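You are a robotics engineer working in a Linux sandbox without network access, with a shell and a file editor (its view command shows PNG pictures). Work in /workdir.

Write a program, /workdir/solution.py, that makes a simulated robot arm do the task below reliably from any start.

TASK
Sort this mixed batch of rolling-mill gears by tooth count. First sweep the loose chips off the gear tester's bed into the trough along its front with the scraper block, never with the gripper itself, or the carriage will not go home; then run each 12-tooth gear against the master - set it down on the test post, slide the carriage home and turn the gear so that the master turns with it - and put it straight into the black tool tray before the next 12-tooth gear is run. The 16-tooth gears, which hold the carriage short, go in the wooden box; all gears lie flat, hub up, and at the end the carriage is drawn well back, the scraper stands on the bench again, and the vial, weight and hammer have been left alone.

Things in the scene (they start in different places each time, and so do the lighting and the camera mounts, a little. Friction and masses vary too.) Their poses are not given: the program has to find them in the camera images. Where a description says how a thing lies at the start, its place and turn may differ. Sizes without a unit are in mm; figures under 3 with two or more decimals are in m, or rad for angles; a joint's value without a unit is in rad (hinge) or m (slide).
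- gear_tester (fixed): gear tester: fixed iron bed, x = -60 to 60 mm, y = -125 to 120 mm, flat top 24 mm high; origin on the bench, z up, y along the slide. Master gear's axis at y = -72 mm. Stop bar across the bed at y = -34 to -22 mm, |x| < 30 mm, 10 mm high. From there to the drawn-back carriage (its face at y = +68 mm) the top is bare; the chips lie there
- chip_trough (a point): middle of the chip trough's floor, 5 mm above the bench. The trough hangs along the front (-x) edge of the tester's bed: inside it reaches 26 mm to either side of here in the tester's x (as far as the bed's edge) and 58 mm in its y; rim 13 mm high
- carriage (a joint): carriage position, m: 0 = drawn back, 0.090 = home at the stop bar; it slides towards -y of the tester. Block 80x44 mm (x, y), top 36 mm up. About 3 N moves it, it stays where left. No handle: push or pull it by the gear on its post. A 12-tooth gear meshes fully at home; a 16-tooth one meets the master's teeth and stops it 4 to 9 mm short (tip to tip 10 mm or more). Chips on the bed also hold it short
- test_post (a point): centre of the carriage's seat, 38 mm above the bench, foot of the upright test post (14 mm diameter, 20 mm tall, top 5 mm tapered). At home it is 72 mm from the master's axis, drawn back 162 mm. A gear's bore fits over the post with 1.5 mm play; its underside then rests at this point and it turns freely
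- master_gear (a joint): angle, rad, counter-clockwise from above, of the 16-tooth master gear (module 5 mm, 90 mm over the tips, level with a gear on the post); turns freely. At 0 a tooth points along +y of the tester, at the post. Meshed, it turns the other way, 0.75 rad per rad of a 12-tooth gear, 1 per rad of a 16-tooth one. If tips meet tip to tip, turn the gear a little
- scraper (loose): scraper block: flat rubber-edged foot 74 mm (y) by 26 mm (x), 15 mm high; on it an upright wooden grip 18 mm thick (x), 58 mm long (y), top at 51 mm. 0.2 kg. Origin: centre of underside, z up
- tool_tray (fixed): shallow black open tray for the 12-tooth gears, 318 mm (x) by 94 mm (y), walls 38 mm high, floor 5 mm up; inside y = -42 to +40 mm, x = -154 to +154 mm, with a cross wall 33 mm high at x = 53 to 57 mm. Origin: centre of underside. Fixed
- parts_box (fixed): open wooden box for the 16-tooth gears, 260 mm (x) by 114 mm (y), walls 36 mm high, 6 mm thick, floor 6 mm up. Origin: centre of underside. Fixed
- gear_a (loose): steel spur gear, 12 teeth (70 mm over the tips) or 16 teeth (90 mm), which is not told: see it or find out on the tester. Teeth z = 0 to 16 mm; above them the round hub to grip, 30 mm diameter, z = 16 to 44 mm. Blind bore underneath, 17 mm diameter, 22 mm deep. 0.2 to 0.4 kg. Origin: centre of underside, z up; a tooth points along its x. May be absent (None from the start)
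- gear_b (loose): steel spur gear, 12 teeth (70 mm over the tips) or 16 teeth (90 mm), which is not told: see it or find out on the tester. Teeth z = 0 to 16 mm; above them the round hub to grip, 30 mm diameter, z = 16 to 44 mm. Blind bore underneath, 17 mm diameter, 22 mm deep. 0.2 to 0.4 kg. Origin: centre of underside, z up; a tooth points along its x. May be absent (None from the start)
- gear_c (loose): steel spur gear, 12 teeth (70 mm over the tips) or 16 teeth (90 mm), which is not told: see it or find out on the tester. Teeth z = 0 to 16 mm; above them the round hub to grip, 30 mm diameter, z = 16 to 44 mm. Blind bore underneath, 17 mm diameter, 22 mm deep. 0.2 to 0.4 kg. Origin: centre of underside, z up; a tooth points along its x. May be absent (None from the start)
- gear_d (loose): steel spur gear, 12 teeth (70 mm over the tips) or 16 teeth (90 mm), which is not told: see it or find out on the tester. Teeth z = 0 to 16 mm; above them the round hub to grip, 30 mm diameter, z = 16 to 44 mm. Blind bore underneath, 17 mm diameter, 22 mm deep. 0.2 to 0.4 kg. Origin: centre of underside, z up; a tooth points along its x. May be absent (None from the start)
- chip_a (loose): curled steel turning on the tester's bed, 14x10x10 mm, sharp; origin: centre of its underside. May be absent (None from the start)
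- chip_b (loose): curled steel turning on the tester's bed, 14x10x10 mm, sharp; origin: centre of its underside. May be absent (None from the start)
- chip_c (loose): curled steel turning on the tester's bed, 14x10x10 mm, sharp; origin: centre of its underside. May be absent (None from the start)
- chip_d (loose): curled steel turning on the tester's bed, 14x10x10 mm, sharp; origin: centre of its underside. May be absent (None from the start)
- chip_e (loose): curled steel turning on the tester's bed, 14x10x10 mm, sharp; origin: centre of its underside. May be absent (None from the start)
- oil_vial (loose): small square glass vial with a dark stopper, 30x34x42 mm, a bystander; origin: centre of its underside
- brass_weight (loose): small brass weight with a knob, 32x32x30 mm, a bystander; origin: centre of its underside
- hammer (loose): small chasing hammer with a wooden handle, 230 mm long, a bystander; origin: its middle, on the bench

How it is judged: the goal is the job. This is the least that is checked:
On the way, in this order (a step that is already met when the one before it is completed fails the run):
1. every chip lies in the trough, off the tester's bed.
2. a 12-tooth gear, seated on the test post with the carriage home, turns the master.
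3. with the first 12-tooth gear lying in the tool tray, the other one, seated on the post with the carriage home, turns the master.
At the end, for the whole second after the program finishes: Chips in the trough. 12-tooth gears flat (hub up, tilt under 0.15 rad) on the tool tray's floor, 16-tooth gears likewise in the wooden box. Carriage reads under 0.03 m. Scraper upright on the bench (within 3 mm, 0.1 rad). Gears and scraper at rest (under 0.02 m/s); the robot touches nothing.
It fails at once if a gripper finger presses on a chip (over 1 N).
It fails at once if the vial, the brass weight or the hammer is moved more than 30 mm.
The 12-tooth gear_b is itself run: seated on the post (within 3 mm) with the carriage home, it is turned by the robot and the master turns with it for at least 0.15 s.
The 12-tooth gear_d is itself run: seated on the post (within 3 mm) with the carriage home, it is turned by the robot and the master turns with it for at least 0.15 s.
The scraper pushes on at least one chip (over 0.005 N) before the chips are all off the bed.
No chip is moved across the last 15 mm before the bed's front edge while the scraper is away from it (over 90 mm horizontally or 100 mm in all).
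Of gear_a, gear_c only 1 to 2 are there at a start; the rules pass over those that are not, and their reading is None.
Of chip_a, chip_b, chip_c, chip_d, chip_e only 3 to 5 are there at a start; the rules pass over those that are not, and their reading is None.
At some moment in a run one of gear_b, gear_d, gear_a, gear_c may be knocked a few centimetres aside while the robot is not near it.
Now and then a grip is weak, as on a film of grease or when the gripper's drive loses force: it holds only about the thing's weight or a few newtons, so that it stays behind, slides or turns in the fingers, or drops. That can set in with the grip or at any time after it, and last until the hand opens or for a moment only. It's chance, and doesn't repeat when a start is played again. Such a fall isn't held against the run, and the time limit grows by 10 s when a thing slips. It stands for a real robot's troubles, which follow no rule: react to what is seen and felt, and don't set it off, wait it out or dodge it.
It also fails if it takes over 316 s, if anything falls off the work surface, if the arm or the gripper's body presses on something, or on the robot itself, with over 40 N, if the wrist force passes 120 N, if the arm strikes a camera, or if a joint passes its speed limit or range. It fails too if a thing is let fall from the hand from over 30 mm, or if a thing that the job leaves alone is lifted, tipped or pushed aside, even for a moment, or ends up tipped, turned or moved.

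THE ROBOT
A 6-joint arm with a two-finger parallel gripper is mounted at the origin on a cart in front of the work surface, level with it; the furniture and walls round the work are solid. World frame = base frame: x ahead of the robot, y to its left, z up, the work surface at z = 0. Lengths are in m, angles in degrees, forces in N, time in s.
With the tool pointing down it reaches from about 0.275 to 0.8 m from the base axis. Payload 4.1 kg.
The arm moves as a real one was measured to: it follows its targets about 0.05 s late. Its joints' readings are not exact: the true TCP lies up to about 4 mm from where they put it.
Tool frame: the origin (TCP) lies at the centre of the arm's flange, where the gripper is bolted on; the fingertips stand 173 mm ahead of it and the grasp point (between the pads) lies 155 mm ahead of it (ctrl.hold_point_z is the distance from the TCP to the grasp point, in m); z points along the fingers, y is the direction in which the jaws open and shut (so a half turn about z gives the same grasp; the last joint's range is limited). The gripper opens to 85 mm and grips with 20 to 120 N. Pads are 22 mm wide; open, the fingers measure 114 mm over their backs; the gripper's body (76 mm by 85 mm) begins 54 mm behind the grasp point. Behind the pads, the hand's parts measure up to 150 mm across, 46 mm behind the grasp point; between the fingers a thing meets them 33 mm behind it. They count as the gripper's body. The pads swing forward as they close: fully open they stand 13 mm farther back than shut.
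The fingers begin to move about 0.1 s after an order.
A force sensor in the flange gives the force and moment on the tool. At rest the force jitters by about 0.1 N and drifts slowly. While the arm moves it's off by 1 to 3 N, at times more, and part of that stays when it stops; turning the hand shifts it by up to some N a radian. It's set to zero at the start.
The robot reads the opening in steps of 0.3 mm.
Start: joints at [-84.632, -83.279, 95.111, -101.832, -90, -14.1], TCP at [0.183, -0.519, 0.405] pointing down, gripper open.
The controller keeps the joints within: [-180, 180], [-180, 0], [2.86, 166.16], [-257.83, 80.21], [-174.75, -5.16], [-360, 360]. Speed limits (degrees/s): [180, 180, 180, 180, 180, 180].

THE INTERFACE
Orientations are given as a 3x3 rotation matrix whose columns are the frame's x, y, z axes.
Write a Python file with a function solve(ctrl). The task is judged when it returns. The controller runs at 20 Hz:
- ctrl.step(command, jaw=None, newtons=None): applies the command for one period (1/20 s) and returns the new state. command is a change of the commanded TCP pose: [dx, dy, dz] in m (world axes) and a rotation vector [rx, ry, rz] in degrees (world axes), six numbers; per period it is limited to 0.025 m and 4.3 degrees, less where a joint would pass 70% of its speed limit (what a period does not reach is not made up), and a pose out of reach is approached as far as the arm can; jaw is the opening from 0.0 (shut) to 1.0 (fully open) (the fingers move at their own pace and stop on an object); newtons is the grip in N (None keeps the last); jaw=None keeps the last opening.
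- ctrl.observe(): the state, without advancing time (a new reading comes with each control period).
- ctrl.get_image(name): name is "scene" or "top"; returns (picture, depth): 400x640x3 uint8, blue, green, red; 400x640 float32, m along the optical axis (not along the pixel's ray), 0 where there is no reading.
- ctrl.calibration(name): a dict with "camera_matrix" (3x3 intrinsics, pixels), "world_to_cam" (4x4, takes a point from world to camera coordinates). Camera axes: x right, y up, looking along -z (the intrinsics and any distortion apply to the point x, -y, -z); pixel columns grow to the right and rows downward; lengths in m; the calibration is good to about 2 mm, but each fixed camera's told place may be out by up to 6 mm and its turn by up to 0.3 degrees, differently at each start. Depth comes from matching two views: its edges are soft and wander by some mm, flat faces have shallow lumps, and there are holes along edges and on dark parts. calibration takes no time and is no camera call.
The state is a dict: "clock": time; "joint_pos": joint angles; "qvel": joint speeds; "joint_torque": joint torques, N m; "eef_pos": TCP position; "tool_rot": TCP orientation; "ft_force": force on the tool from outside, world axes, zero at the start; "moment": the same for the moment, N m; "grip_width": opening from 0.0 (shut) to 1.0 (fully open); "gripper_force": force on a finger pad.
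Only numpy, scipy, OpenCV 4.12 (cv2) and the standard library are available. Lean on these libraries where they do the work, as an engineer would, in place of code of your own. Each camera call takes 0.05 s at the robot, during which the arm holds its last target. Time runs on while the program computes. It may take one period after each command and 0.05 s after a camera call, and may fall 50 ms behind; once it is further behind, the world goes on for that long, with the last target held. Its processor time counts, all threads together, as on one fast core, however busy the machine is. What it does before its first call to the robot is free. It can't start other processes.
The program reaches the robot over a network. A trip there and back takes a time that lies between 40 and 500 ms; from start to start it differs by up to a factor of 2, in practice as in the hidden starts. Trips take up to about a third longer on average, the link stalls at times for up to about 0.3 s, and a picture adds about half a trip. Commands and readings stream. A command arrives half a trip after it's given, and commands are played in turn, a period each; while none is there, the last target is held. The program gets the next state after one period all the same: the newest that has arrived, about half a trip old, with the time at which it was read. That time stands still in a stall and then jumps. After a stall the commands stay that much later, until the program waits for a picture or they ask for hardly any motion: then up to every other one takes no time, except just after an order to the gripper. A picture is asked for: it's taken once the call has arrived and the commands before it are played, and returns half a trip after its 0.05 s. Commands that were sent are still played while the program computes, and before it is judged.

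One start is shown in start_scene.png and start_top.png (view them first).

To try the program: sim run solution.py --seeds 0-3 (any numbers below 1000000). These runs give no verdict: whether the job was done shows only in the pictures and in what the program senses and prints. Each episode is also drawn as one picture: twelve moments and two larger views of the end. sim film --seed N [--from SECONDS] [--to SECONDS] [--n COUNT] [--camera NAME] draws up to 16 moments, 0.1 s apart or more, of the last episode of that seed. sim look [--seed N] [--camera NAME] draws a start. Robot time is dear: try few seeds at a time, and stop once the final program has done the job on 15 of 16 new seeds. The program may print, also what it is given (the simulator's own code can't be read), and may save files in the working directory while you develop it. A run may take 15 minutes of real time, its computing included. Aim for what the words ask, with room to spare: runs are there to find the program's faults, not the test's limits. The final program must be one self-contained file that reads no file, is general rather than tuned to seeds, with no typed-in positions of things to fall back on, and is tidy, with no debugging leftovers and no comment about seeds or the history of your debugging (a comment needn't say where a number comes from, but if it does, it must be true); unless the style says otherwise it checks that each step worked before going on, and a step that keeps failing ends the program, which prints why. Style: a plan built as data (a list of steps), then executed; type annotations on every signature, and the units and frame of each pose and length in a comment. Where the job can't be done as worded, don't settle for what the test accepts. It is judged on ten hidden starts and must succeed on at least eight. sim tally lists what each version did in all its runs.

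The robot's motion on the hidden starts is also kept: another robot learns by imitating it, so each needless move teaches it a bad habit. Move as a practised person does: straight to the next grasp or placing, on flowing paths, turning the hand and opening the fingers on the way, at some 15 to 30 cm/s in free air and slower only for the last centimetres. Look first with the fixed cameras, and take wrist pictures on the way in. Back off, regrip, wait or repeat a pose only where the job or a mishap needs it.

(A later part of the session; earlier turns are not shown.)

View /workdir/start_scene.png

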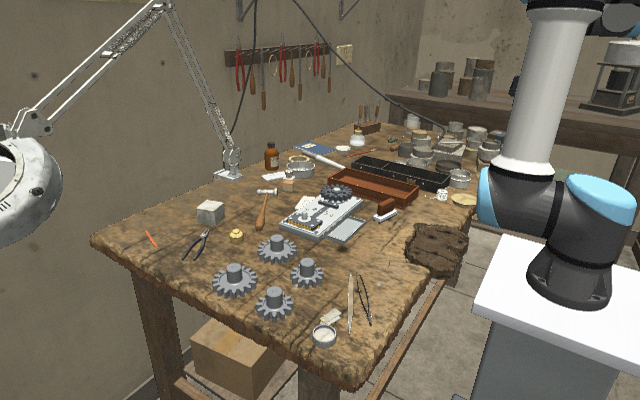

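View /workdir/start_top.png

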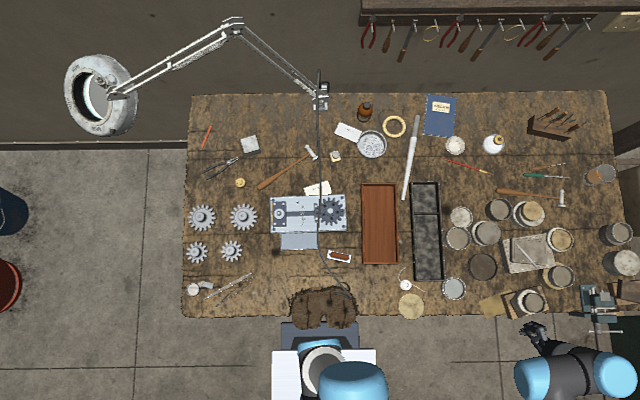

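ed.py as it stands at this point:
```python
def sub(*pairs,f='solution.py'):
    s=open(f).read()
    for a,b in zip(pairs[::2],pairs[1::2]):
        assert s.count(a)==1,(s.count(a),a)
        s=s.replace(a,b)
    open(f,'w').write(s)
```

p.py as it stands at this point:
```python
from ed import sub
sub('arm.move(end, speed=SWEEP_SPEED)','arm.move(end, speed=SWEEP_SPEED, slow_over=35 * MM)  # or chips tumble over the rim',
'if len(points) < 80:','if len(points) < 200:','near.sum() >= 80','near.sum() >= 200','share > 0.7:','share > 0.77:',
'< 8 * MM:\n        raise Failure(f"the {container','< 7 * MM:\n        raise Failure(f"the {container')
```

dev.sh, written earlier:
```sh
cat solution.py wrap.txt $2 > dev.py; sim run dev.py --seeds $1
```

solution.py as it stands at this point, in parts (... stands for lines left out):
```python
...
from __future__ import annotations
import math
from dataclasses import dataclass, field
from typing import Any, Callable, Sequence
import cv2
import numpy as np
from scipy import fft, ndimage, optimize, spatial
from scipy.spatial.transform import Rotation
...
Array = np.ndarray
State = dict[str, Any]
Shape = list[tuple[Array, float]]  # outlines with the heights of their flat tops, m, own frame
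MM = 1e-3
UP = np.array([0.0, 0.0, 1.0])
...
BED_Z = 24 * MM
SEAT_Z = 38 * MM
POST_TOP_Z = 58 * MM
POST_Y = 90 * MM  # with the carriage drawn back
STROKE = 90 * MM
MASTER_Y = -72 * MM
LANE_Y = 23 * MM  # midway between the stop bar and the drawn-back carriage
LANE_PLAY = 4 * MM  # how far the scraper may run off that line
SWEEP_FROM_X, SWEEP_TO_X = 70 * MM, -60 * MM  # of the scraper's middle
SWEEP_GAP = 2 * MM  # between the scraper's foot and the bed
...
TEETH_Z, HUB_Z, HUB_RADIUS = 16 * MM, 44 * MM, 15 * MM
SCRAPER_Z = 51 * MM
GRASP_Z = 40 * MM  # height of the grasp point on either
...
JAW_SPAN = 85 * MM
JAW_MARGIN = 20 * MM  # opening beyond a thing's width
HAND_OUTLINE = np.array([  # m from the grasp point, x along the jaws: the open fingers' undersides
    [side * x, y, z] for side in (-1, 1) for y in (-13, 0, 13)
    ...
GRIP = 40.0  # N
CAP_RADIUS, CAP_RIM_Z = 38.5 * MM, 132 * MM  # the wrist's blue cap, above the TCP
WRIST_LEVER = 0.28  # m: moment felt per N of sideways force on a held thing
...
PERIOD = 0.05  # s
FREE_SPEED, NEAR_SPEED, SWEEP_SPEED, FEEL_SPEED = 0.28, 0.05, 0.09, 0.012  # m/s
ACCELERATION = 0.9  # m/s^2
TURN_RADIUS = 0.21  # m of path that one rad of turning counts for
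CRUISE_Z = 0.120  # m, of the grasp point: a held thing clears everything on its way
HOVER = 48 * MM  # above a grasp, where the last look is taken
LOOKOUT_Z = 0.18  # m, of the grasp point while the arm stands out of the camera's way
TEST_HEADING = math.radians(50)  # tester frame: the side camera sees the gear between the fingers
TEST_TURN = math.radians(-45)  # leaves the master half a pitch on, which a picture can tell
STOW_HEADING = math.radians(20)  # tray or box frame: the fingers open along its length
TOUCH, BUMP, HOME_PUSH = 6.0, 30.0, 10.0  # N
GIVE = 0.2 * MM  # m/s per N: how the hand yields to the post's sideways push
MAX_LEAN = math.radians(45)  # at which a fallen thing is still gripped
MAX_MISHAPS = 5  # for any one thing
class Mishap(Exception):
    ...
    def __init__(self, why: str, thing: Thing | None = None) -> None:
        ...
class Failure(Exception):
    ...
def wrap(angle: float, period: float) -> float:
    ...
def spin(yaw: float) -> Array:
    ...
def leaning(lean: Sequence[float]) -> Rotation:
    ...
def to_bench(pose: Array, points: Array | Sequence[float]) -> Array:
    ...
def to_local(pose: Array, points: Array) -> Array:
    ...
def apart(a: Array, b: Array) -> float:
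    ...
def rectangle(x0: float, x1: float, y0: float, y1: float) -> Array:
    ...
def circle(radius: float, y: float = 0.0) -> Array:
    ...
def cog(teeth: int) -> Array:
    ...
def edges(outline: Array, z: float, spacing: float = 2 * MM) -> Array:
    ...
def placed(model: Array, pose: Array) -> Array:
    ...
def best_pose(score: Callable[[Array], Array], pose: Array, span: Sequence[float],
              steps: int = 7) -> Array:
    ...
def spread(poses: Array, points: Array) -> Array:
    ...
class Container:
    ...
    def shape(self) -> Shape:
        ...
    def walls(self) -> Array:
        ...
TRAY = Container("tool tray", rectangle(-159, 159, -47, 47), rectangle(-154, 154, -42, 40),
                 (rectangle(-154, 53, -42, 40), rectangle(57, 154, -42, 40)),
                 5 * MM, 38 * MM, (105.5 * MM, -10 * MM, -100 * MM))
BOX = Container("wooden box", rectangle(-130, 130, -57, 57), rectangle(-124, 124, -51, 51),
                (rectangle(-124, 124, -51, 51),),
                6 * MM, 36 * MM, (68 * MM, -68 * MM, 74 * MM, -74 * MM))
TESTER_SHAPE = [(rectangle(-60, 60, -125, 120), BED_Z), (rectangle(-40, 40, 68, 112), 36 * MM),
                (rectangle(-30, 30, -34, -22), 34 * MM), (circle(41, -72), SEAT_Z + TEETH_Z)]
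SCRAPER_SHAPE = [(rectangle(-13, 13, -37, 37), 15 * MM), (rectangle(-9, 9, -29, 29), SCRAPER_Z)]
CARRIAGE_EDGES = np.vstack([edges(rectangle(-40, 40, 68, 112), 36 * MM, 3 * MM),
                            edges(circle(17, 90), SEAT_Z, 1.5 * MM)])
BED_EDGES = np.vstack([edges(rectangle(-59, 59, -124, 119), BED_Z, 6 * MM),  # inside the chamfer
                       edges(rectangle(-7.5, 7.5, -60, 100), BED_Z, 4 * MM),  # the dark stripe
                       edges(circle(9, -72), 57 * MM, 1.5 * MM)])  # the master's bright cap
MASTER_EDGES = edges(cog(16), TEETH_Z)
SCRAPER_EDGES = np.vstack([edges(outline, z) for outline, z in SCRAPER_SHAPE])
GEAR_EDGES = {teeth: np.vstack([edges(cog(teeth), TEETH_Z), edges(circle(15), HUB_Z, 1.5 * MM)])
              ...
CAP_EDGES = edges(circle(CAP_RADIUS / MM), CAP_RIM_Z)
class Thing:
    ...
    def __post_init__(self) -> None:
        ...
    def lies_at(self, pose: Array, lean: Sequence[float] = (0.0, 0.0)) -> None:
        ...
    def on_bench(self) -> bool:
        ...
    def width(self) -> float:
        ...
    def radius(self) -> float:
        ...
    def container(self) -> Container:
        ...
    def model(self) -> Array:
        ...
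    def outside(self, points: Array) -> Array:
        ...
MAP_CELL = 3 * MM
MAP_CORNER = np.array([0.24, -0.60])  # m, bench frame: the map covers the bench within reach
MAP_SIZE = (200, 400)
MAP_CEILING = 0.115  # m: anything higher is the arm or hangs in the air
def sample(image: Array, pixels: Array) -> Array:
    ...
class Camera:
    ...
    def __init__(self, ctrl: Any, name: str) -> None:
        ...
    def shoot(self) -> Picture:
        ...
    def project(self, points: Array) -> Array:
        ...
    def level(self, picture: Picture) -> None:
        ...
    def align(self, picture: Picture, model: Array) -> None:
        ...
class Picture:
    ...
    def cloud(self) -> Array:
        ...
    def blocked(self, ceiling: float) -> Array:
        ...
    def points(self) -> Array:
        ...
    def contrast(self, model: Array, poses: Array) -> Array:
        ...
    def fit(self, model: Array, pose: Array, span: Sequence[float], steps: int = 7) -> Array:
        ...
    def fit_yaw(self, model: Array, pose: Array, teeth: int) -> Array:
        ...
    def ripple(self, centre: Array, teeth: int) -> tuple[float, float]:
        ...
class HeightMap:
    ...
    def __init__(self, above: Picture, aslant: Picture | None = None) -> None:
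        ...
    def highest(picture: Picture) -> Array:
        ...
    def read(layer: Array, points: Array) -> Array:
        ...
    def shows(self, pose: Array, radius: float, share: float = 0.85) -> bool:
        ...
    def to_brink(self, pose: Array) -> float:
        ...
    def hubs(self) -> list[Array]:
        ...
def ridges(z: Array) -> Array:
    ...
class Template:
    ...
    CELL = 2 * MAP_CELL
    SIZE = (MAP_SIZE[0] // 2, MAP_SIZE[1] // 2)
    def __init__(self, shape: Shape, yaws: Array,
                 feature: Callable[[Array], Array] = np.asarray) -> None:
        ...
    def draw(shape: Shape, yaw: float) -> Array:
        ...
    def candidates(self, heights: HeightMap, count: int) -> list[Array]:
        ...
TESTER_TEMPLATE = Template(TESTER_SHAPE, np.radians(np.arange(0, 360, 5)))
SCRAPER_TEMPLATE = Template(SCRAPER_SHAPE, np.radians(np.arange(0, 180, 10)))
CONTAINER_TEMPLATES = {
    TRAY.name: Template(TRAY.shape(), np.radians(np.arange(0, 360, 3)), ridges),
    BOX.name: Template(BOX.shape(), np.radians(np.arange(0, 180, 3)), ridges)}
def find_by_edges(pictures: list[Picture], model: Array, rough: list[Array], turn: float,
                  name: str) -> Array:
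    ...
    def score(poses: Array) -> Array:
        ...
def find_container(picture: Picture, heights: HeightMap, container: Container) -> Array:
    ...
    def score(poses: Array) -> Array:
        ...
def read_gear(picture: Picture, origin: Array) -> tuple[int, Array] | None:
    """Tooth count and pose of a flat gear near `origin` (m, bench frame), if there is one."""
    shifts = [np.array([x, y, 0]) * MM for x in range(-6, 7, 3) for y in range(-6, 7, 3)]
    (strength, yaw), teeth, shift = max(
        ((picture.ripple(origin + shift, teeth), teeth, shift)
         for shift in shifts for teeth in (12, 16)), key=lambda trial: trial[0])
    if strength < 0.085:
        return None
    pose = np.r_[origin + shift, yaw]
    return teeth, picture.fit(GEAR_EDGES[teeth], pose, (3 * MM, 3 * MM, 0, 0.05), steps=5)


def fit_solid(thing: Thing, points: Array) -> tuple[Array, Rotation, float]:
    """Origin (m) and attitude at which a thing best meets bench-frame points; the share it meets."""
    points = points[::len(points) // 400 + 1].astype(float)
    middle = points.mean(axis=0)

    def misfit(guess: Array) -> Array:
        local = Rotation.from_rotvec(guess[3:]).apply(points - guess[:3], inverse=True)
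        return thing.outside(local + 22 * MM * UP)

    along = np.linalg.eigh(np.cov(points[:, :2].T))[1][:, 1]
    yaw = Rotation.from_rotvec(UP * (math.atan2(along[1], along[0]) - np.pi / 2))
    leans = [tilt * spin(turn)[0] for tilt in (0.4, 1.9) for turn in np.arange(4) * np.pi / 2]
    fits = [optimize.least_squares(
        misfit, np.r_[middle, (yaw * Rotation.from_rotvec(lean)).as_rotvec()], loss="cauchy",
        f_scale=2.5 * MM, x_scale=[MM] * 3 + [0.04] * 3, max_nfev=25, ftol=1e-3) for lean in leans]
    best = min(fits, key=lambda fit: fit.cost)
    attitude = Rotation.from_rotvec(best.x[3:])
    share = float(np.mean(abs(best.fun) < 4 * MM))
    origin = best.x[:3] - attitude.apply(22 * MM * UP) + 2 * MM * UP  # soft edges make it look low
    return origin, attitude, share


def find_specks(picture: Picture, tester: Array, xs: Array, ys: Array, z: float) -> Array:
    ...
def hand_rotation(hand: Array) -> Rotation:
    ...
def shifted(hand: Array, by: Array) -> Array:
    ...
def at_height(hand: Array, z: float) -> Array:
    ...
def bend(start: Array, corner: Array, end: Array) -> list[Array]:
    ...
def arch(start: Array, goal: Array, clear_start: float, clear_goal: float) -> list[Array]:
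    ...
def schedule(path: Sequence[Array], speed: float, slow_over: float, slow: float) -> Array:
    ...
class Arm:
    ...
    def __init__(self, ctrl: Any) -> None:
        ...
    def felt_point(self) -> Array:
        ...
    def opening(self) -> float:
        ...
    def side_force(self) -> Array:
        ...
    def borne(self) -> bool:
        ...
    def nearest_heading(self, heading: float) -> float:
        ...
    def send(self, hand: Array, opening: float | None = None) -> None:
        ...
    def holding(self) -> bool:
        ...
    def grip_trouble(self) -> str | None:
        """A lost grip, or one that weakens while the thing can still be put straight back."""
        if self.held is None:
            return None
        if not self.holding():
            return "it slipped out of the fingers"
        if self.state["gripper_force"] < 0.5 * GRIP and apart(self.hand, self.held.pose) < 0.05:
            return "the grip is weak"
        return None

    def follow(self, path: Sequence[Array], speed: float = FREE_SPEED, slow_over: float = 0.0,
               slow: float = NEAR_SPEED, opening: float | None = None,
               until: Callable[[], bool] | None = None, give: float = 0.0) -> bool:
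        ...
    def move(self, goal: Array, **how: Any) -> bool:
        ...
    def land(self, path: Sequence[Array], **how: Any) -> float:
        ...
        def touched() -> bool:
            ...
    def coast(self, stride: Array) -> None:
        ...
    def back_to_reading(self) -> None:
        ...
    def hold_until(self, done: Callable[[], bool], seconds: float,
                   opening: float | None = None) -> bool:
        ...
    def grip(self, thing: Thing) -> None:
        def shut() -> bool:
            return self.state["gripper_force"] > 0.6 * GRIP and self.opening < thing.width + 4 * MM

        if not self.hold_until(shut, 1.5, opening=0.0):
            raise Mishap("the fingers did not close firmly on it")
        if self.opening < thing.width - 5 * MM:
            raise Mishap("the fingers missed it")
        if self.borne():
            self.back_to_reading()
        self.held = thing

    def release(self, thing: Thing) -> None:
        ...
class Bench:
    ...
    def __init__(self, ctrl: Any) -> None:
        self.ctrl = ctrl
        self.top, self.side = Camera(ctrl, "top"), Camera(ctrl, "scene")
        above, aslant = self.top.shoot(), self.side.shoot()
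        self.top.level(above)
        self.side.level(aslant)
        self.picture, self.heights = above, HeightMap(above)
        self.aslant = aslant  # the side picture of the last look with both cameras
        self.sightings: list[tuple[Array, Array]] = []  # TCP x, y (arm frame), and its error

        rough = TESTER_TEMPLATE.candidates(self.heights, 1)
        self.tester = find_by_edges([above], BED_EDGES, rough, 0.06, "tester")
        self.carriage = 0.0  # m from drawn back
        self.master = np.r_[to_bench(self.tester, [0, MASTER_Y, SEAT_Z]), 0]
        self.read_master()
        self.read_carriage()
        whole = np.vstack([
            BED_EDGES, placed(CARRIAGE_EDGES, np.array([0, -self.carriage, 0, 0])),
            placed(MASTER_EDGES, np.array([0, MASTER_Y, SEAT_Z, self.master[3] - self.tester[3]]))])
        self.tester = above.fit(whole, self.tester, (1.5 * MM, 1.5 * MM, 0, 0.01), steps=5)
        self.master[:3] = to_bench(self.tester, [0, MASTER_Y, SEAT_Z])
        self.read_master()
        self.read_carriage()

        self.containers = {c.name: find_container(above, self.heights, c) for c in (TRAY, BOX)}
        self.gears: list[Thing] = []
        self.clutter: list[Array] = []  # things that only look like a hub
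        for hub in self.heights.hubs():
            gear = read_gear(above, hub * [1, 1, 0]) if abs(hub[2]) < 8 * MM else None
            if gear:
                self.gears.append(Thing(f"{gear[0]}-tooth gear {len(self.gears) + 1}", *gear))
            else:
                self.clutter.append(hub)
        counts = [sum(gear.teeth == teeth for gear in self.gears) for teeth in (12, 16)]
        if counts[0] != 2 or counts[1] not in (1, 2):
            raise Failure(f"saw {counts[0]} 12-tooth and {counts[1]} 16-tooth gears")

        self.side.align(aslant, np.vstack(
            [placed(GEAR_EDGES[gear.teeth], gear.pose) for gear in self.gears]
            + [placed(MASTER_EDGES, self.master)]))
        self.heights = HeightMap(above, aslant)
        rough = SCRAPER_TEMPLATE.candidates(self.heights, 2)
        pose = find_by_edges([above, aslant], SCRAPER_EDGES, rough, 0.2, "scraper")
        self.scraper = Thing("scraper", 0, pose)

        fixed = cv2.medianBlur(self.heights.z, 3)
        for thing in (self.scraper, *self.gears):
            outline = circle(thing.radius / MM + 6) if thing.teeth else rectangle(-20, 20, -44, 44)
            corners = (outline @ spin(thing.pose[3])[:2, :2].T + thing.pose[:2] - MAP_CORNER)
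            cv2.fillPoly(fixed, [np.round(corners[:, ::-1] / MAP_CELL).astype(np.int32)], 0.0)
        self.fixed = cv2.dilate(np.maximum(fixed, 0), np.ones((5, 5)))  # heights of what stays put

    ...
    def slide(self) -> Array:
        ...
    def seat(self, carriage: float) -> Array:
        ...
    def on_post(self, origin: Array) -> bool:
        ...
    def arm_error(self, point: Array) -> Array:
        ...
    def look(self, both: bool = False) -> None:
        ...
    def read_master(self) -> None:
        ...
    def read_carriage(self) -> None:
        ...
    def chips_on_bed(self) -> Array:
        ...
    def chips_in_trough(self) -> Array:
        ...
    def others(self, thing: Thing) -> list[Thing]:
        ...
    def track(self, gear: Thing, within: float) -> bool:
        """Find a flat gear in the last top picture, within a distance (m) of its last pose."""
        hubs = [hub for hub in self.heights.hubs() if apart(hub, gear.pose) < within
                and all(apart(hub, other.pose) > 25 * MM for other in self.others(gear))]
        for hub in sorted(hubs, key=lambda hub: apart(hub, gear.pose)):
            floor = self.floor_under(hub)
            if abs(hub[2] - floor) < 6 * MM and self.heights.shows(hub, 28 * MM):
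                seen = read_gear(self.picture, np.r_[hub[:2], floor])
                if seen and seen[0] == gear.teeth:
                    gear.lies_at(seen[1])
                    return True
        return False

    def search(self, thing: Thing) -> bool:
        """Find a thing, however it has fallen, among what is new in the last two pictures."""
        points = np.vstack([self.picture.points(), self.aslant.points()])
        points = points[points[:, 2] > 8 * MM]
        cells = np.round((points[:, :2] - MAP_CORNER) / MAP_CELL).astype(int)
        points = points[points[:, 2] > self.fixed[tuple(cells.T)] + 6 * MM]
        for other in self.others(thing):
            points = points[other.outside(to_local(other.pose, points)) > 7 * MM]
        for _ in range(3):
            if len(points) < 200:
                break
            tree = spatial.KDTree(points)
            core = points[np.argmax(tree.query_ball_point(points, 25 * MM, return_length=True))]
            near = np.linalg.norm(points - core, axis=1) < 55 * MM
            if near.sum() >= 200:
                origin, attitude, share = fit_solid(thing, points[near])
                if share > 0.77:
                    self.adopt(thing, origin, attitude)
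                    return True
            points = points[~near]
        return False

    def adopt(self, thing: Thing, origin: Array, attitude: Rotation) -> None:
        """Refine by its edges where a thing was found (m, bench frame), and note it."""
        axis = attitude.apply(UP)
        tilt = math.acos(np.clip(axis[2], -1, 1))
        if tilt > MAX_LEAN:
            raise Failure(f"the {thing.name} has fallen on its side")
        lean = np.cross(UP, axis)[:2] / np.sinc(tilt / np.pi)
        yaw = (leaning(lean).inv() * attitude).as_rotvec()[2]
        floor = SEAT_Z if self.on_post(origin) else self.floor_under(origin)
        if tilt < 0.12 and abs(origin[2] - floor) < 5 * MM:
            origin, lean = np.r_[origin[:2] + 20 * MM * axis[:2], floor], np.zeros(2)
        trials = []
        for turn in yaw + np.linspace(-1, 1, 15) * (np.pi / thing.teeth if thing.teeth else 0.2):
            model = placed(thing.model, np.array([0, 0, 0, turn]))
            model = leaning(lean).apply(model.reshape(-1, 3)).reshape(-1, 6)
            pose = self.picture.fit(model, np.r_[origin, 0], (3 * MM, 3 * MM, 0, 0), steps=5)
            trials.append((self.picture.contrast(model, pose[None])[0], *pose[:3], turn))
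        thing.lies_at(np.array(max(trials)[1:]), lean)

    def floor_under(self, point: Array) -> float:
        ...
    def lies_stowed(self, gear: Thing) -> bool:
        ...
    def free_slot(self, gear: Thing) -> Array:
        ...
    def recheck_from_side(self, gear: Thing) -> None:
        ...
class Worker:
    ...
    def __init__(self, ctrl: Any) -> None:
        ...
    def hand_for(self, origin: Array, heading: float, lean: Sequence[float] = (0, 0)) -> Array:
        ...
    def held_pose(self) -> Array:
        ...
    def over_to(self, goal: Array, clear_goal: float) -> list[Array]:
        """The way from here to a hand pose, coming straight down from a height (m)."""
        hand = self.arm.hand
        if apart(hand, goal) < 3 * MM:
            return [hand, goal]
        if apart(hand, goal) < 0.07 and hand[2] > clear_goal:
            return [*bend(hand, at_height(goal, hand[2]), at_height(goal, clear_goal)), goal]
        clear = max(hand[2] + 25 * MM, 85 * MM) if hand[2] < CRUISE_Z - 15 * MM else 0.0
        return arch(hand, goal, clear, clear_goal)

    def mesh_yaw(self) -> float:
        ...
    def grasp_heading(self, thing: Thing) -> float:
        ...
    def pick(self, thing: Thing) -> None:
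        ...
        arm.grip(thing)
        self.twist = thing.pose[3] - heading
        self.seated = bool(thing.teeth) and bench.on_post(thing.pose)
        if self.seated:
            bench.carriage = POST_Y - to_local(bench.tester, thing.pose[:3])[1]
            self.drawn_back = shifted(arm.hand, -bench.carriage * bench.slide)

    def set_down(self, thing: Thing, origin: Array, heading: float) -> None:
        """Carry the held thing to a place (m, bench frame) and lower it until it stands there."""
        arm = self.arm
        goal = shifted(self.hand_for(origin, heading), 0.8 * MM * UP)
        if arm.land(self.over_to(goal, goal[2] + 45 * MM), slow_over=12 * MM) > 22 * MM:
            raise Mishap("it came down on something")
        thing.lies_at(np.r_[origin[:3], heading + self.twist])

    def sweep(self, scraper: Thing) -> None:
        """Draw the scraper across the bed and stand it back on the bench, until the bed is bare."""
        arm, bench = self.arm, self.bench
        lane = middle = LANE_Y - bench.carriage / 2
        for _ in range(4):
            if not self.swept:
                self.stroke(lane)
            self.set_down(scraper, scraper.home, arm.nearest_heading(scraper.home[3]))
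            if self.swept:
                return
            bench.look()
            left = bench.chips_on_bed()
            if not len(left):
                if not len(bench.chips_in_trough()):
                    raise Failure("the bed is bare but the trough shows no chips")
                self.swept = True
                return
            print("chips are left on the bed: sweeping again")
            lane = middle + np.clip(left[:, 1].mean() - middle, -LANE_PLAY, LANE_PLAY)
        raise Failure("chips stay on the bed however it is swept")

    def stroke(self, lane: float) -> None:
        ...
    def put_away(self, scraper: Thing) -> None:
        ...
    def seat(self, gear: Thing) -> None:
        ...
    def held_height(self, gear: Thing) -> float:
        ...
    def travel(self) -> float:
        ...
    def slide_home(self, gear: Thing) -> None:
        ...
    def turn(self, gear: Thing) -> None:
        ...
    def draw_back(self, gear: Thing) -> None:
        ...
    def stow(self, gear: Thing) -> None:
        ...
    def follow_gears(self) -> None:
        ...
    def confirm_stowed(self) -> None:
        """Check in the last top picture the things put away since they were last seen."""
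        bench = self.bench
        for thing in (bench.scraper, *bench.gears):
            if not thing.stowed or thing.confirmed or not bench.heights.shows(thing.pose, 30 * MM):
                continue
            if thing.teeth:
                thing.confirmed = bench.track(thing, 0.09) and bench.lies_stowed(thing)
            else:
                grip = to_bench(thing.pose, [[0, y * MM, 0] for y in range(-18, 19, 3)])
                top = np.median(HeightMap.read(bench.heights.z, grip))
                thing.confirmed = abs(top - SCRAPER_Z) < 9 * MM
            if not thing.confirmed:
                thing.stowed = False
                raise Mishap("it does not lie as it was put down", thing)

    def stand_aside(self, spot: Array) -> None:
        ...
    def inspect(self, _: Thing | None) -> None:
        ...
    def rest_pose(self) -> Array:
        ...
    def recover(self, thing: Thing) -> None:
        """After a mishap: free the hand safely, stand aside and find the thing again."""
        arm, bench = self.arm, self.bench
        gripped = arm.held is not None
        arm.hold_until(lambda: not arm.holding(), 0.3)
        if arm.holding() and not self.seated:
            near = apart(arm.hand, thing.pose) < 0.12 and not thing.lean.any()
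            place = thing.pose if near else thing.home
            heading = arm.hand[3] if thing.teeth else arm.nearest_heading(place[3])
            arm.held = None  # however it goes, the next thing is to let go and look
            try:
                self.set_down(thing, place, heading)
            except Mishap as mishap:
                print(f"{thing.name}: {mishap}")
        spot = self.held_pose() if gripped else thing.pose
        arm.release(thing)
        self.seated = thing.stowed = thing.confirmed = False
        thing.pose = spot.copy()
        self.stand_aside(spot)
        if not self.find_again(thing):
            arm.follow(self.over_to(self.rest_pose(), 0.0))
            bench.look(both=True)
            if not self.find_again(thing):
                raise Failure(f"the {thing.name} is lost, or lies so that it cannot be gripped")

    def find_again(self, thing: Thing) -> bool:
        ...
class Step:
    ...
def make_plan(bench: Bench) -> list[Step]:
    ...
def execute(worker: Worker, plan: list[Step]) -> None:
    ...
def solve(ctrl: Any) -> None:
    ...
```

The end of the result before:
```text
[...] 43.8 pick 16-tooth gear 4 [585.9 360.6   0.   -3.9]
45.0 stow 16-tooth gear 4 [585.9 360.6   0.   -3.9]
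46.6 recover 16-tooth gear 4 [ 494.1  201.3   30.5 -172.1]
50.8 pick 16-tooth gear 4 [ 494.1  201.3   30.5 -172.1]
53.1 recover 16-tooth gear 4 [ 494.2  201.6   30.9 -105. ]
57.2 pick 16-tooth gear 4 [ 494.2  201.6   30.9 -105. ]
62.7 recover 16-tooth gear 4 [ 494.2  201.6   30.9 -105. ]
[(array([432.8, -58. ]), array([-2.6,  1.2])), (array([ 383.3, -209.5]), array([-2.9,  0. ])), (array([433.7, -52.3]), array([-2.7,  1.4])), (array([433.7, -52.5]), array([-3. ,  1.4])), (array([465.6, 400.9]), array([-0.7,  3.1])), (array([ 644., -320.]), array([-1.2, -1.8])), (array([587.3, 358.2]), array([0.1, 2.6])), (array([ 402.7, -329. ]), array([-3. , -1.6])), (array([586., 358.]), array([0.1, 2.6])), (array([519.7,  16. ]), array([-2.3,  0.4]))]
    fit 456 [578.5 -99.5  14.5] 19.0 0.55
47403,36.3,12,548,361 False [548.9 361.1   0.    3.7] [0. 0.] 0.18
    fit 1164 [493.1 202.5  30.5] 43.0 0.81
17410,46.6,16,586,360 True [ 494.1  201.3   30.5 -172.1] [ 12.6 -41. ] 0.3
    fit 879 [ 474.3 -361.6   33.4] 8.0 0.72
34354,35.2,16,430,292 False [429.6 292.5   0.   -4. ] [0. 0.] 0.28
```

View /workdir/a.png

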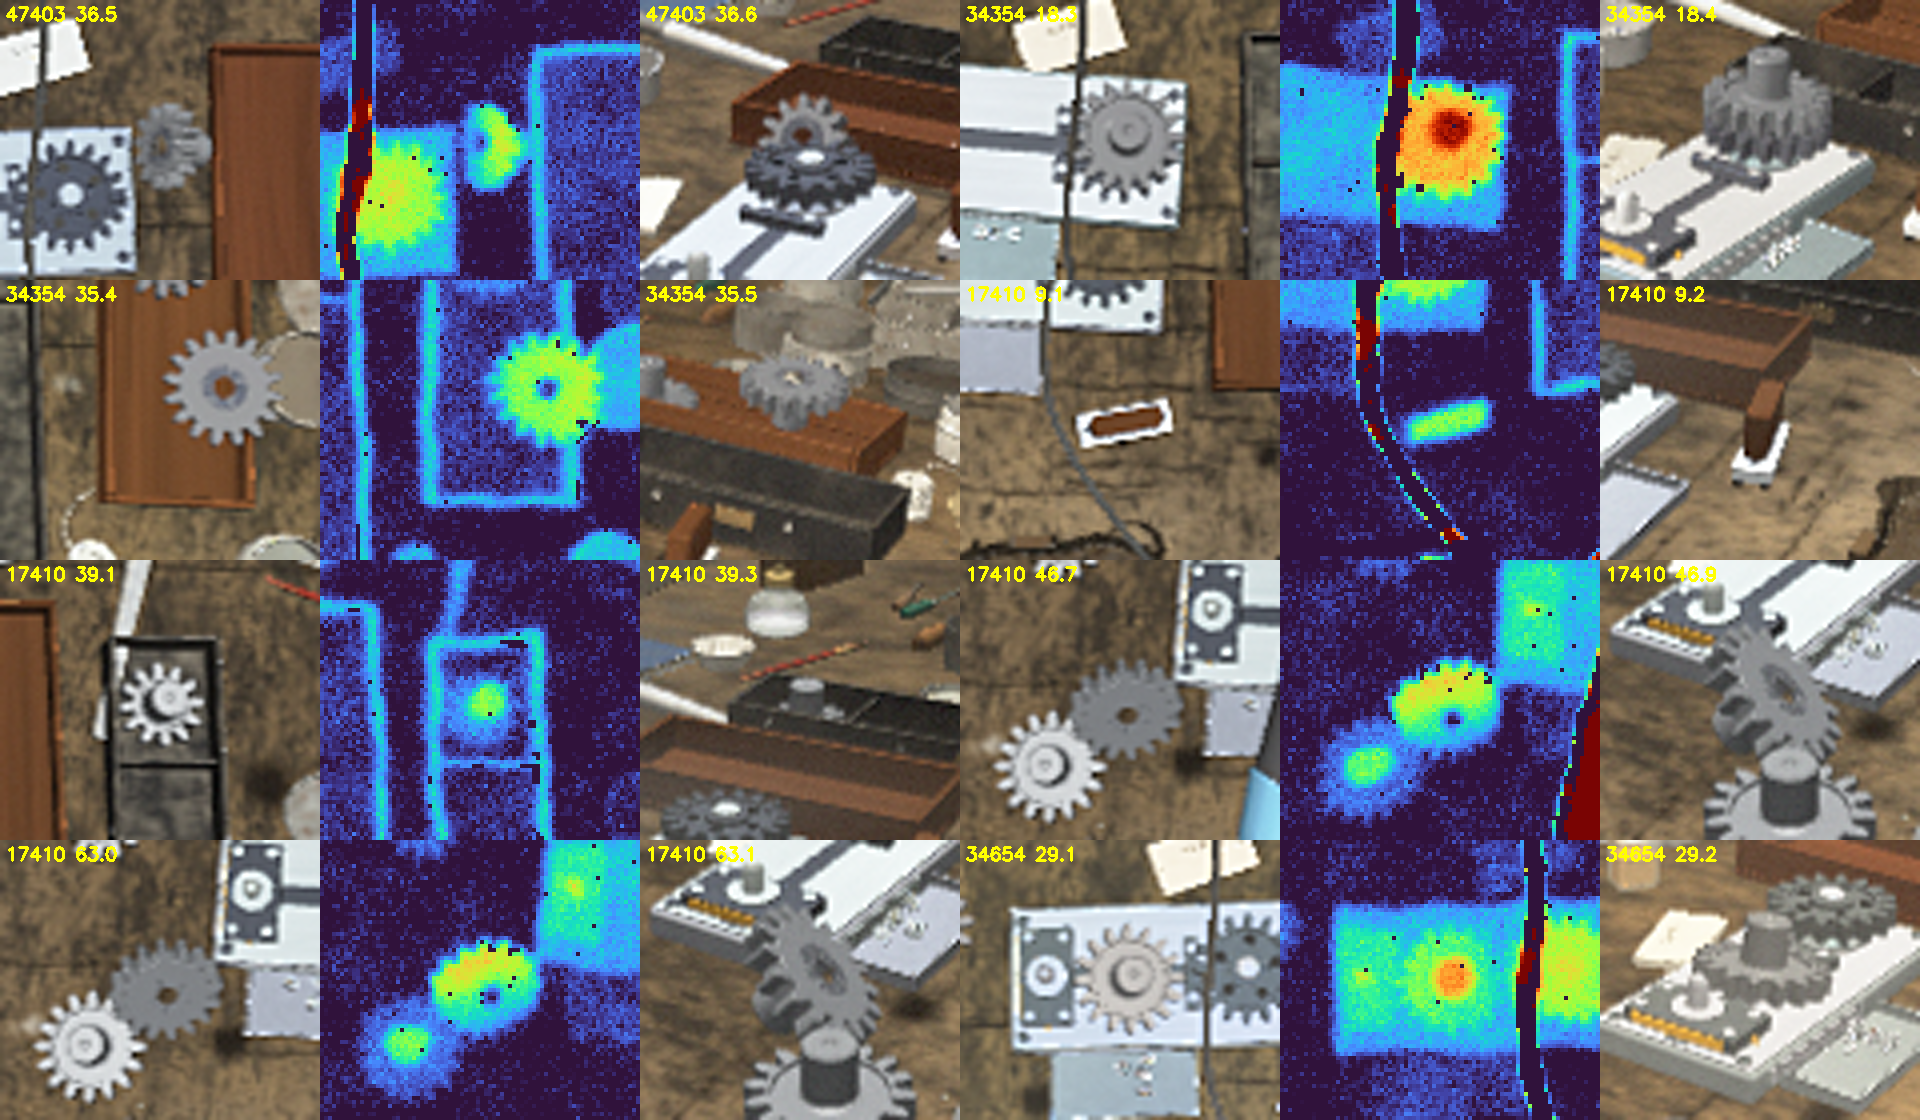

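```bash
cd /workdir; cat > p.py <<'E'
from ed import sub
s=open('solution.py').read()
def between(a,b): 
    i=s.index(a); return s[i:s.index(b,i)]
sub('''        """A lost grip, or one that weakens while the thing can still be put straight back."""
''','''        """What is wrong with the grip, if anything; a push from the side unloads a pad too."""
''',
'''< 0.5 * GRIP and apart(self.hand, self.held.pose) < 0.05:''','''< 0.8 * GRIP - np.linalg.norm(self.side_force):''',
between('        def shut()','        if self.borne():'),'''        def missed() -> bool:
            return self.opening < thing.width - 5 * MM

        def firm() -> bool:
            return (self.state["gripper_force"] > 0.85 * GRIP - np.linalg.norm(self.side_force)
                    and self.opening < thing.width + 4 * MM)

        if not self.hold_until(lambda: firm() or missed(), 1.2, opening=0.0):
            raise Mishap("the fingers did not close firmly on it")
        if missed():
            raise Mishap("the fingers missed it")
''',
'if hand[2] < CRUISE_Z - 15 * MM else 0.0','if hand[2] < LOOKOUT_Z - 20 * MM else 0.0',
'for tilt in (0.4, 1.9) for turn','for tilt in (0.4, 1.6, 2.6) for turn',
'has fallen on its side")','has fallen over, and cannot be set upright")',
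between('    def set_down(','    def sweep('),'''    def set_down(self, thing: Thing, origin: Array, heading: float, wary: bool = False) -> None:
        """Carry the held thing to a place (m, bench frame) and lower it until it stands there.

        Wary, for a thing that may hang low in the fingers, the hand feels its way down.
        """
        goal = shifted(self.hand_for(origin, heading), 0.8 * MM * UP)
        path = self.over_to(goal, goal[2] + (65 if wary else 45) * MM)
        if wary:
            short = self.arm.land(path, speed=0.15, slow_over=28 * MM, slow=FEEL_SPEED)
        else:
            short = self.arm.land(path, slow_over=12 * MM)
        if short > 25 * MM:
            raise Mishap("it came down on something")
        thing.lies_at(np.r_[origin[:3], heading + self.twist])

''',
'''            near = apart(arm.hand, thing.pose) < 0.12 and not thing.lean.any()
            place = thing.pose if near else thing.home
''','''            places = [thing.home]
            if thing.teeth and not thing.lean.any() and not bench.on_post(thing.pose):
                places.append(thing.pose)
            if thing.teeth == 16 or thing.tested:
                places.append(bench.free_slot(thing))
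            place = min(places, key=lambda place: apart(place, arm.hand))
            if bench.on_post(thing.pose) and apart(thing.pose, arm.hand) < 3 * MM:
                place = thing.pose
''','self.set_down(thing, place, heading)','self.set_down(thing, place, heading, wary=True)',
'''        if apart(hand, goal) < 3 * MM:
''','''        if apart(hand, goal) < 6 * MM:
''','''apart(thing.pose, arm.hand) < 3 * MM:''','''apart(self.held_pose(), thing.pose) < 5 * MM:''',
)
E
python3 p.py
cat > off7.py <<'E'
import pickle,sys,glob,numpy as np,cv2
from solution import *
np.set_printoptions(precision=1,suppress=True,linewidth=220)
R=[]
for f in glob.glob('data/r*.pkl'):
  L=pickle.load(open(f,'rb'))
  class C:
    def calibration(s,n): return L[n]
    def get_image(s,n): s.p=min((p for p in L['pics'] if p[0]==n),key=lambda p:abs(p[1]['clock']-T));return s.p[3]
    def observe(s): return s.p[1]
  T=0;b=Bench(C());old=[]
  import re
  st=[(float(e.split()[0]),np.array(re.search(r'\[(.*?)\]',e)[1].split(),float)/1e3,int(e.split()[2][:2])) for e in L['ev'] if ' stow ' in e]
  for p in L['pics']:
    if p[0]!='top':continue
    T=p[1]['clock'];b.look()
    for t,q,N in st:
      if t<T and .004<q[2]<.007 and b.heights.shows(q,.03):
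        hs=[h for h in b.heights.hubs() if apart(h,q)<.05]
        if not hs: print('nohub',f,round(T,1),q*1e3);continue
        h=hs[0];r=max(b.picture.ripple(np.r_[h[:2],q[2]]+[x*.003,y*.003,0],N)[0] for x in range(-2,3) for y in range(-2,3))
        m=np.percentile(b.heights.read(b.heights.z,circle(8)+h[:2]),15)-np.percentile(b.heights.read(b.heights.z,circle(24)+h[:2]),85)
        R.append([(h[2]-q[2])*1e3,r*100,m*1e3,b.heights.shows(h,.028)])
        if abs(R[-1][0])>4.5 or r<.1 or not R[-1][3]: print(f,round(T,1),q*1e3,np.array(R[-1]))
R=np.array(R);print(len(R),R.min(0),R.mean(0),R.max(0))
E
python3 off7.py;  python3 off6.py 47403,36.3,12,548,361 17410,46.6,16,586,360 34354,35.2,16,430,292 34354,18.1,16,534,366 34654,28.9,16,442,380 17410,8.9,0,0,0 34654,12,0,0,0 21850,25.1,16,474,392
```

```text
data/r17410.pkl 35.7 [ 641.3 -319.     5.   -24.5] [-6.1 16.8 20.   1. ]
nohub data/r44430.pkl 47.2 [ 532.3 -319.6    5.   -29.7]
data/r56126.pkl 42.8 [ 523.  -325.6    5.   -33.9] [-3.9  9.9 20.2  1. ]
data/r56126.pkl 50.1 [ 523.  -325.6    5.   -33.9] [-4.9  9.9 21.4  1. ]
data/r56126.pkl 56.1 [ 523.  -325.6    5.   -33.9] [-4.2  9.9 24.7  1. ]
nohub data/r21850.pkl 28.9 [ 596.4 -189.8    6.     6.9]
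nohub data/r21850.pkl 31.5 [ 596.4 -189.8    6.     6.9]
nohub data/r21850.pkl 34.8 [ 596.4 -189.8    6.     6.9]
nohub data/r21850.pkl 37.4 [ 596.4 -189.8    6.     6.9]
nohub data/r21850.pkl 39.1 [ 596.4 -189.8    6.     6.9]
nohub data/r21850.pkl 39.1 [ 596.4 -189.8    6.     1.4]
nohub data/r21850.pkl 41.5 [ 596.4 -189.8    6.     6.9]
nohub data/r21850.pkl 41.5 [ 596.4 -189.8    6.     1.4]
nohub data/r21850.pkl 44.9 [ 596.4 -189.8    6.     6.9]
nohub data/r21850.pkl 44.9 [ 596.4 -189.8    6.     1.4]
nohub data/r21850.pkl 47.8 [ 596.4 -189.8    6.     6.9]
nohub data/r21850.pkl 47.8 [ 596.4 -189.8    6.     1.4]
nohub data/r21850.pkl 49.4 [ 596.4 -189.8    6.     6.9]
nohub data/r21850.pkl 49.4 [ 596.4 -189.8    6.     1.4]
nohub data/r21850.pkl 49.4 [ 596.4 -189.8    6.    51.9]
nohub data/r21850.pkl 52.2 [ 596.4 -189.8    6.     6.9]
nohub data/r21850.pkl 52.2 [ 596.4 -189.8    6.     1.4]
nohub data/r21850.pkl 52.2 [ 596.4 -189.8    6.    51.9]
101 [-6.1  9.9 12.2  1. ] [-1.4 15.5 22.7  1. ] [ 2.4 23.2 28.   1. ]
    fit 456 [ 577.5 -104.6   26.3] 45.0 0.57
47403,36.3,12,548,361 False [548.9 361.1   0.    3.7] [0. 0.] 0.46
    fit 1164 [493.1 202.5  30.5] 43.0 0.81
17410,46.6,16,586,360 True [ 494.1  201.3   30.5 -172.1] [ 12.6 -41. ] 0.82
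    fit 879 [ 474.3 -361.6   33.4] 8.0 0.72
34354,35.2,16,430,292 False [429.6 292.5   0.   -4. ] [0. 0.] 0.52
    fit 840 [557.3 -35.   54.4] 1.0 0.89
34354,18.1,16,534,366 True [557.  -33.4  54.4   0.2] [0.8 0.6] 0.63
    fit 938 [545.4  71.6  28. ] 9.0 0.85
34654,28.9,16,442,380 True [543.3  74.3  28.  -21.7] [ 9.3 -1.8] 0.7
    fit 391 [429.7 -50.5  -0.5] 4.0 0.95
17410,8.9,0,0,0 True [431.1 -51.2   0.   11.8] [0. 0.] 0.65
    fit 572 [425.9 -83.2  -0.7] 2.0 0.89
34654,12,0,0,0 True [427.3 -83.3   0.  -40.4] [0. 0.] 0.52
    fit 1220 [510.   93.8  22.7] 25.0 0.9
21850,25.1,16,474,392 True [512.   92.9  22.7  55.7] [ -3.4 -24.4] 0.62
```

```bash
cd /workdir; cat > p.py <<'E'
from ed import sub
sub('for tilt in (0.4, 1.6, 2.6) for turn','for tilt in (0.4, 1.6) for turn',
'''                if share > 0.77:
                    self.adopt(thing, origin, attitude)
''','''                local = attitude.apply(points[near] - origin, inverse=True)
                if share > 0.77 and np.sum(local[:, 2] > 32 * MM) > 30:  # the part to grip shows
                    self.adopt(thing, origin, attitude)
''',
'if abs(hub[2] - floor) < 6 * MM and','if -9 * MM < hub[2] - floor < 5 * MM and',
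'if abs(hub[2]) < 8 * MM else','if abs(hub[2]) < 10 * MM else',
'strength < 0.085','strength < 0.075',
'''                thing.confirmed = bench.track(thing, 0.09) and bench.lies_stowed(thing)
''','''                if not (found := bench.track(thing, 0.09)):
                    bench.look(both=True)
                    found = bench.track(thing, 0.09) or bench.search(thing)
                thing.confirmed = found and bench.lies_stowed(thing)
''')
E
python3 p.py; python3 off6.py 17410,46.6,16,586,360 17410,8.9,0,0,0 21850,25.1,16,474,392 47403,67.2,16,461,273 | grep -v fit; sh dev.sh 20-27
```

```text
17410,46.6,16,586,360 False [585.9 360.6   0.   -3.9] [0. 0.] 0.44
17410,8.9,0,0,0 True [431.1 -51.2   0.   11.8] [0. 0.] 0.49
21850,25.1,16,474,392 True [512.   92.9  22.7  55.7] [ -3.4 -24.4] 0.6
47403,67.2,16,461,273 True [461.5 273.1   0.  -15.5] [0. 0.] 0.42
seed 20: ran (50.01 s, 0.57 s of it while the program computed)
  peaks (forces smoothed over 0.04 s; joint_speed as a share of its limit): {'wrist_N': 16.84, 'joint_speed': 0.28}
  printed:
    Done: bed swept, 12-tooth gears run, all gears sorted.
    id 27483
    in slots [[106.3, 0.8, 5.0], [67.6, -1.5, 6.0], [-10.7, -0.1, 5.0]] car 2.0
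    weak []
seed 21: ran (48.16 s, 0.56 s of it while the program computed)
  peaks (forces smoothed over 0.04 s; joint_speed as a share of its limit): {'wrist_N': 15.39, 'joint_speed': 0.27}
  printed:
    Done: bed swept, 12-tooth gears run, all gears sorted.
    id 15378
    in slots [[18.3, -5.3, 5.0], [66.8, 2.4, 6.0], [104.0, 0.1, 5.0]] car 3.0
    weak []
seed 22: ran (92.14 s, 2.48 s of it while the program computed)
  peaks (forces smoothed over 0.04 s; joint_speed as a share of its limit): {'wrist_N': 67.61, 'joint_speed': 0.38}
  printed:
    16-tooth gear 2: it slipped out of the fingers (during stow)
    12-tooth gear 1: the grip is weak (during seat)
    12-tooth gear 1: the hand met something on its way (during draw_back)
    12-tooth gear 1: it missed the post (during seat)
    12-tooth gear 1: it missed the post (during seat)
    12-tooth gear 1: the hand met something on its way (during draw_back)
    12-tooth gear 1: the hand met something on its way (during draw_back)
    Stopped: the 12-tooth gear 1 keeps going wrong: the hand met something on its way.
    id 29196
    in slots [[21.4, 380.9, 24.0], [68.3, -1.7, 6.0], [104.3, 0.1, 5.0], [-62.1, -416.7, 0.0]] car 88.0
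    weak [('stow', 14.2, 0), ('stow', 14.4, 0), ('seat', 41.6, 12)]
    16.1 recover 16-tooth gear 2 [472.7 364.7   0.    3.2]
    43.4 recover 12-tooth gear 1 [463.1 236.1   0.  -10.8]
    53.5 recover 12-tooth gear 1 [542.7  45.   24.    9.5]
    63.3 recover 12-tooth gear 1 [546.1  41.2  24.    2.5]
    73.0 recover 12-tooth gear 1 [545.   43.9  24.   14.9]
    82.6 recover 12-tooth gear 1 [546.8  53.5  24.  -22.8]
seed 23: ran (61.33 s, 1.02 s of it while the program computed)
  peaks (forces smoothed over 0.04 s; joint_speed as a share of its limit): {'wrist_N': 17.6, 'joint_speed': 0.39}
  printed:
    12-tooth gear 1: it has shifted in the fingers (during draw_back)
    Done: bed swept, 12-tooth gears run, all gears sorted.
    id 426
    in slots [[104.1, -3.5, 5.0], [-12.1, 1.7, 5.0], [46.1, -5.0, 6.0]] car 2.5
    weak []
    33.2 recover 12-tooth gear 1 [559.3 109.2  38.  -39.4]
seed 24: stopped at 37.33 s: the force at the wrist passed 120 N (37.33 s, 0.47 s of it while the program computed)
  peaks (forces smoothed over 0.04 s; joint_speed as a share of its limit): {'wrist_N': 120.84, 'joint_speed': 0.31}
  printed:
    12-tooth gear 2: followed to where it was knocked
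    id 52387
    in slots [[105.3, 1.6, 5.0], [-3.4, 472.5, 0.0], [69.2, -3.0, 6.0]] car 1.0
    weak []
seed 25: ran (86.53 s, 1.87 s of it while the program computed)
  peaks (forces smoothed over 0.04 s; joint_speed as a share of its limit): {'wrist_N': 72.31, 'joint_speed': 0.4}
  printed:
    12-tooth gear 3: the grip is weak (during seat)
    12-tooth gear 3: the hand met something on its way (during draw_back)
    12-tooth gear 3: the hand met something on its way (during draw_back)
    12-tooth gear 3: the hand met something on its way (during draw_back)
    12-tooth gear 3: the hand met something on its way (during draw_back)
    12-tooth gear 3: the hand met something on its way (during draw_back)
    Stopped: the 12-tooth gear 3 keeps going wrong: the hand met something on its way.
    id 9761
    in slots [[68.3, 1.2, 6.0], [106.4, -2.9, 5.0], [39.2, 403.1, 24.0]] car 74.0
    weak [('seat', 35.6, 23), ('seat', 35.8, 9)]
    37.7 recover 12-tooth gear 3 [637.9 256.2   0.   14.2]
    48.2 recover 12-tooth gear 3 [ 536.6   96.6   30.7 -109.9]
    58.1 recover 12-tooth gear 3 [529.2  76.   24.   -3.5]
    67.6 recover 12-tooth gear 3 [530.9  76.   24.   -5.1]
    77.3 recover 12-tooth gear 3 [531.5  77.5  24.    6.1]
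seed 26: ran (46.79 s, 0.62 s of it while the program computed)
  peaks (forces smoothed over 0.04 s; joint_speed as a share of its limit): {'wrist_N': 17.03, 'joint_speed': 0.35}
  printed:
    Done: bed swept, 12-tooth gears run, all gears sorted.
    id 40419
    in slots [[-11.6, 1.0, 5.0], [103.9, -0.0, 5.0], [65.4, 3.1, 6.0]] car 3.0
    weak []
seed 27: ran (51.73 s, 0.94 s of it while the program computed)
  peaks (forces smoothed over 0.04 s; joint_speed as a share of its limit): {'wrist_N': 17.47, 'joint_speed': 0.25}
  printed:
    Done: bed swept, 12-tooth gears run, all gears sorted.
    id 6781
    in slots [[105.8, 1.0, 5.0], [66.9, 2.1, 6.0], [-10.4, 0.3, 5.0]] car 3.5
    weak []
seed 20 drawn, picture: /workdir/pics/film_42_20.png
seed 21 drawn, picture: /workdir/pics/film_42_21.png
seed 22 drawn, picture: /workdir/pics/film_42_22.png
seed 23 drawn, picture: /workdir/pics/film_42_23.png
seed 24 drawn, picture: /workdir/pics/film_42_24.png
seed 25 drawn, picture: /workdir/pics/film_42_25.png
seed 26 drawn, picture: /workdir/pics/film_42_26.png
seed 27 drawn, picture: /workdir/pics/film_42_27.png
8 run
```

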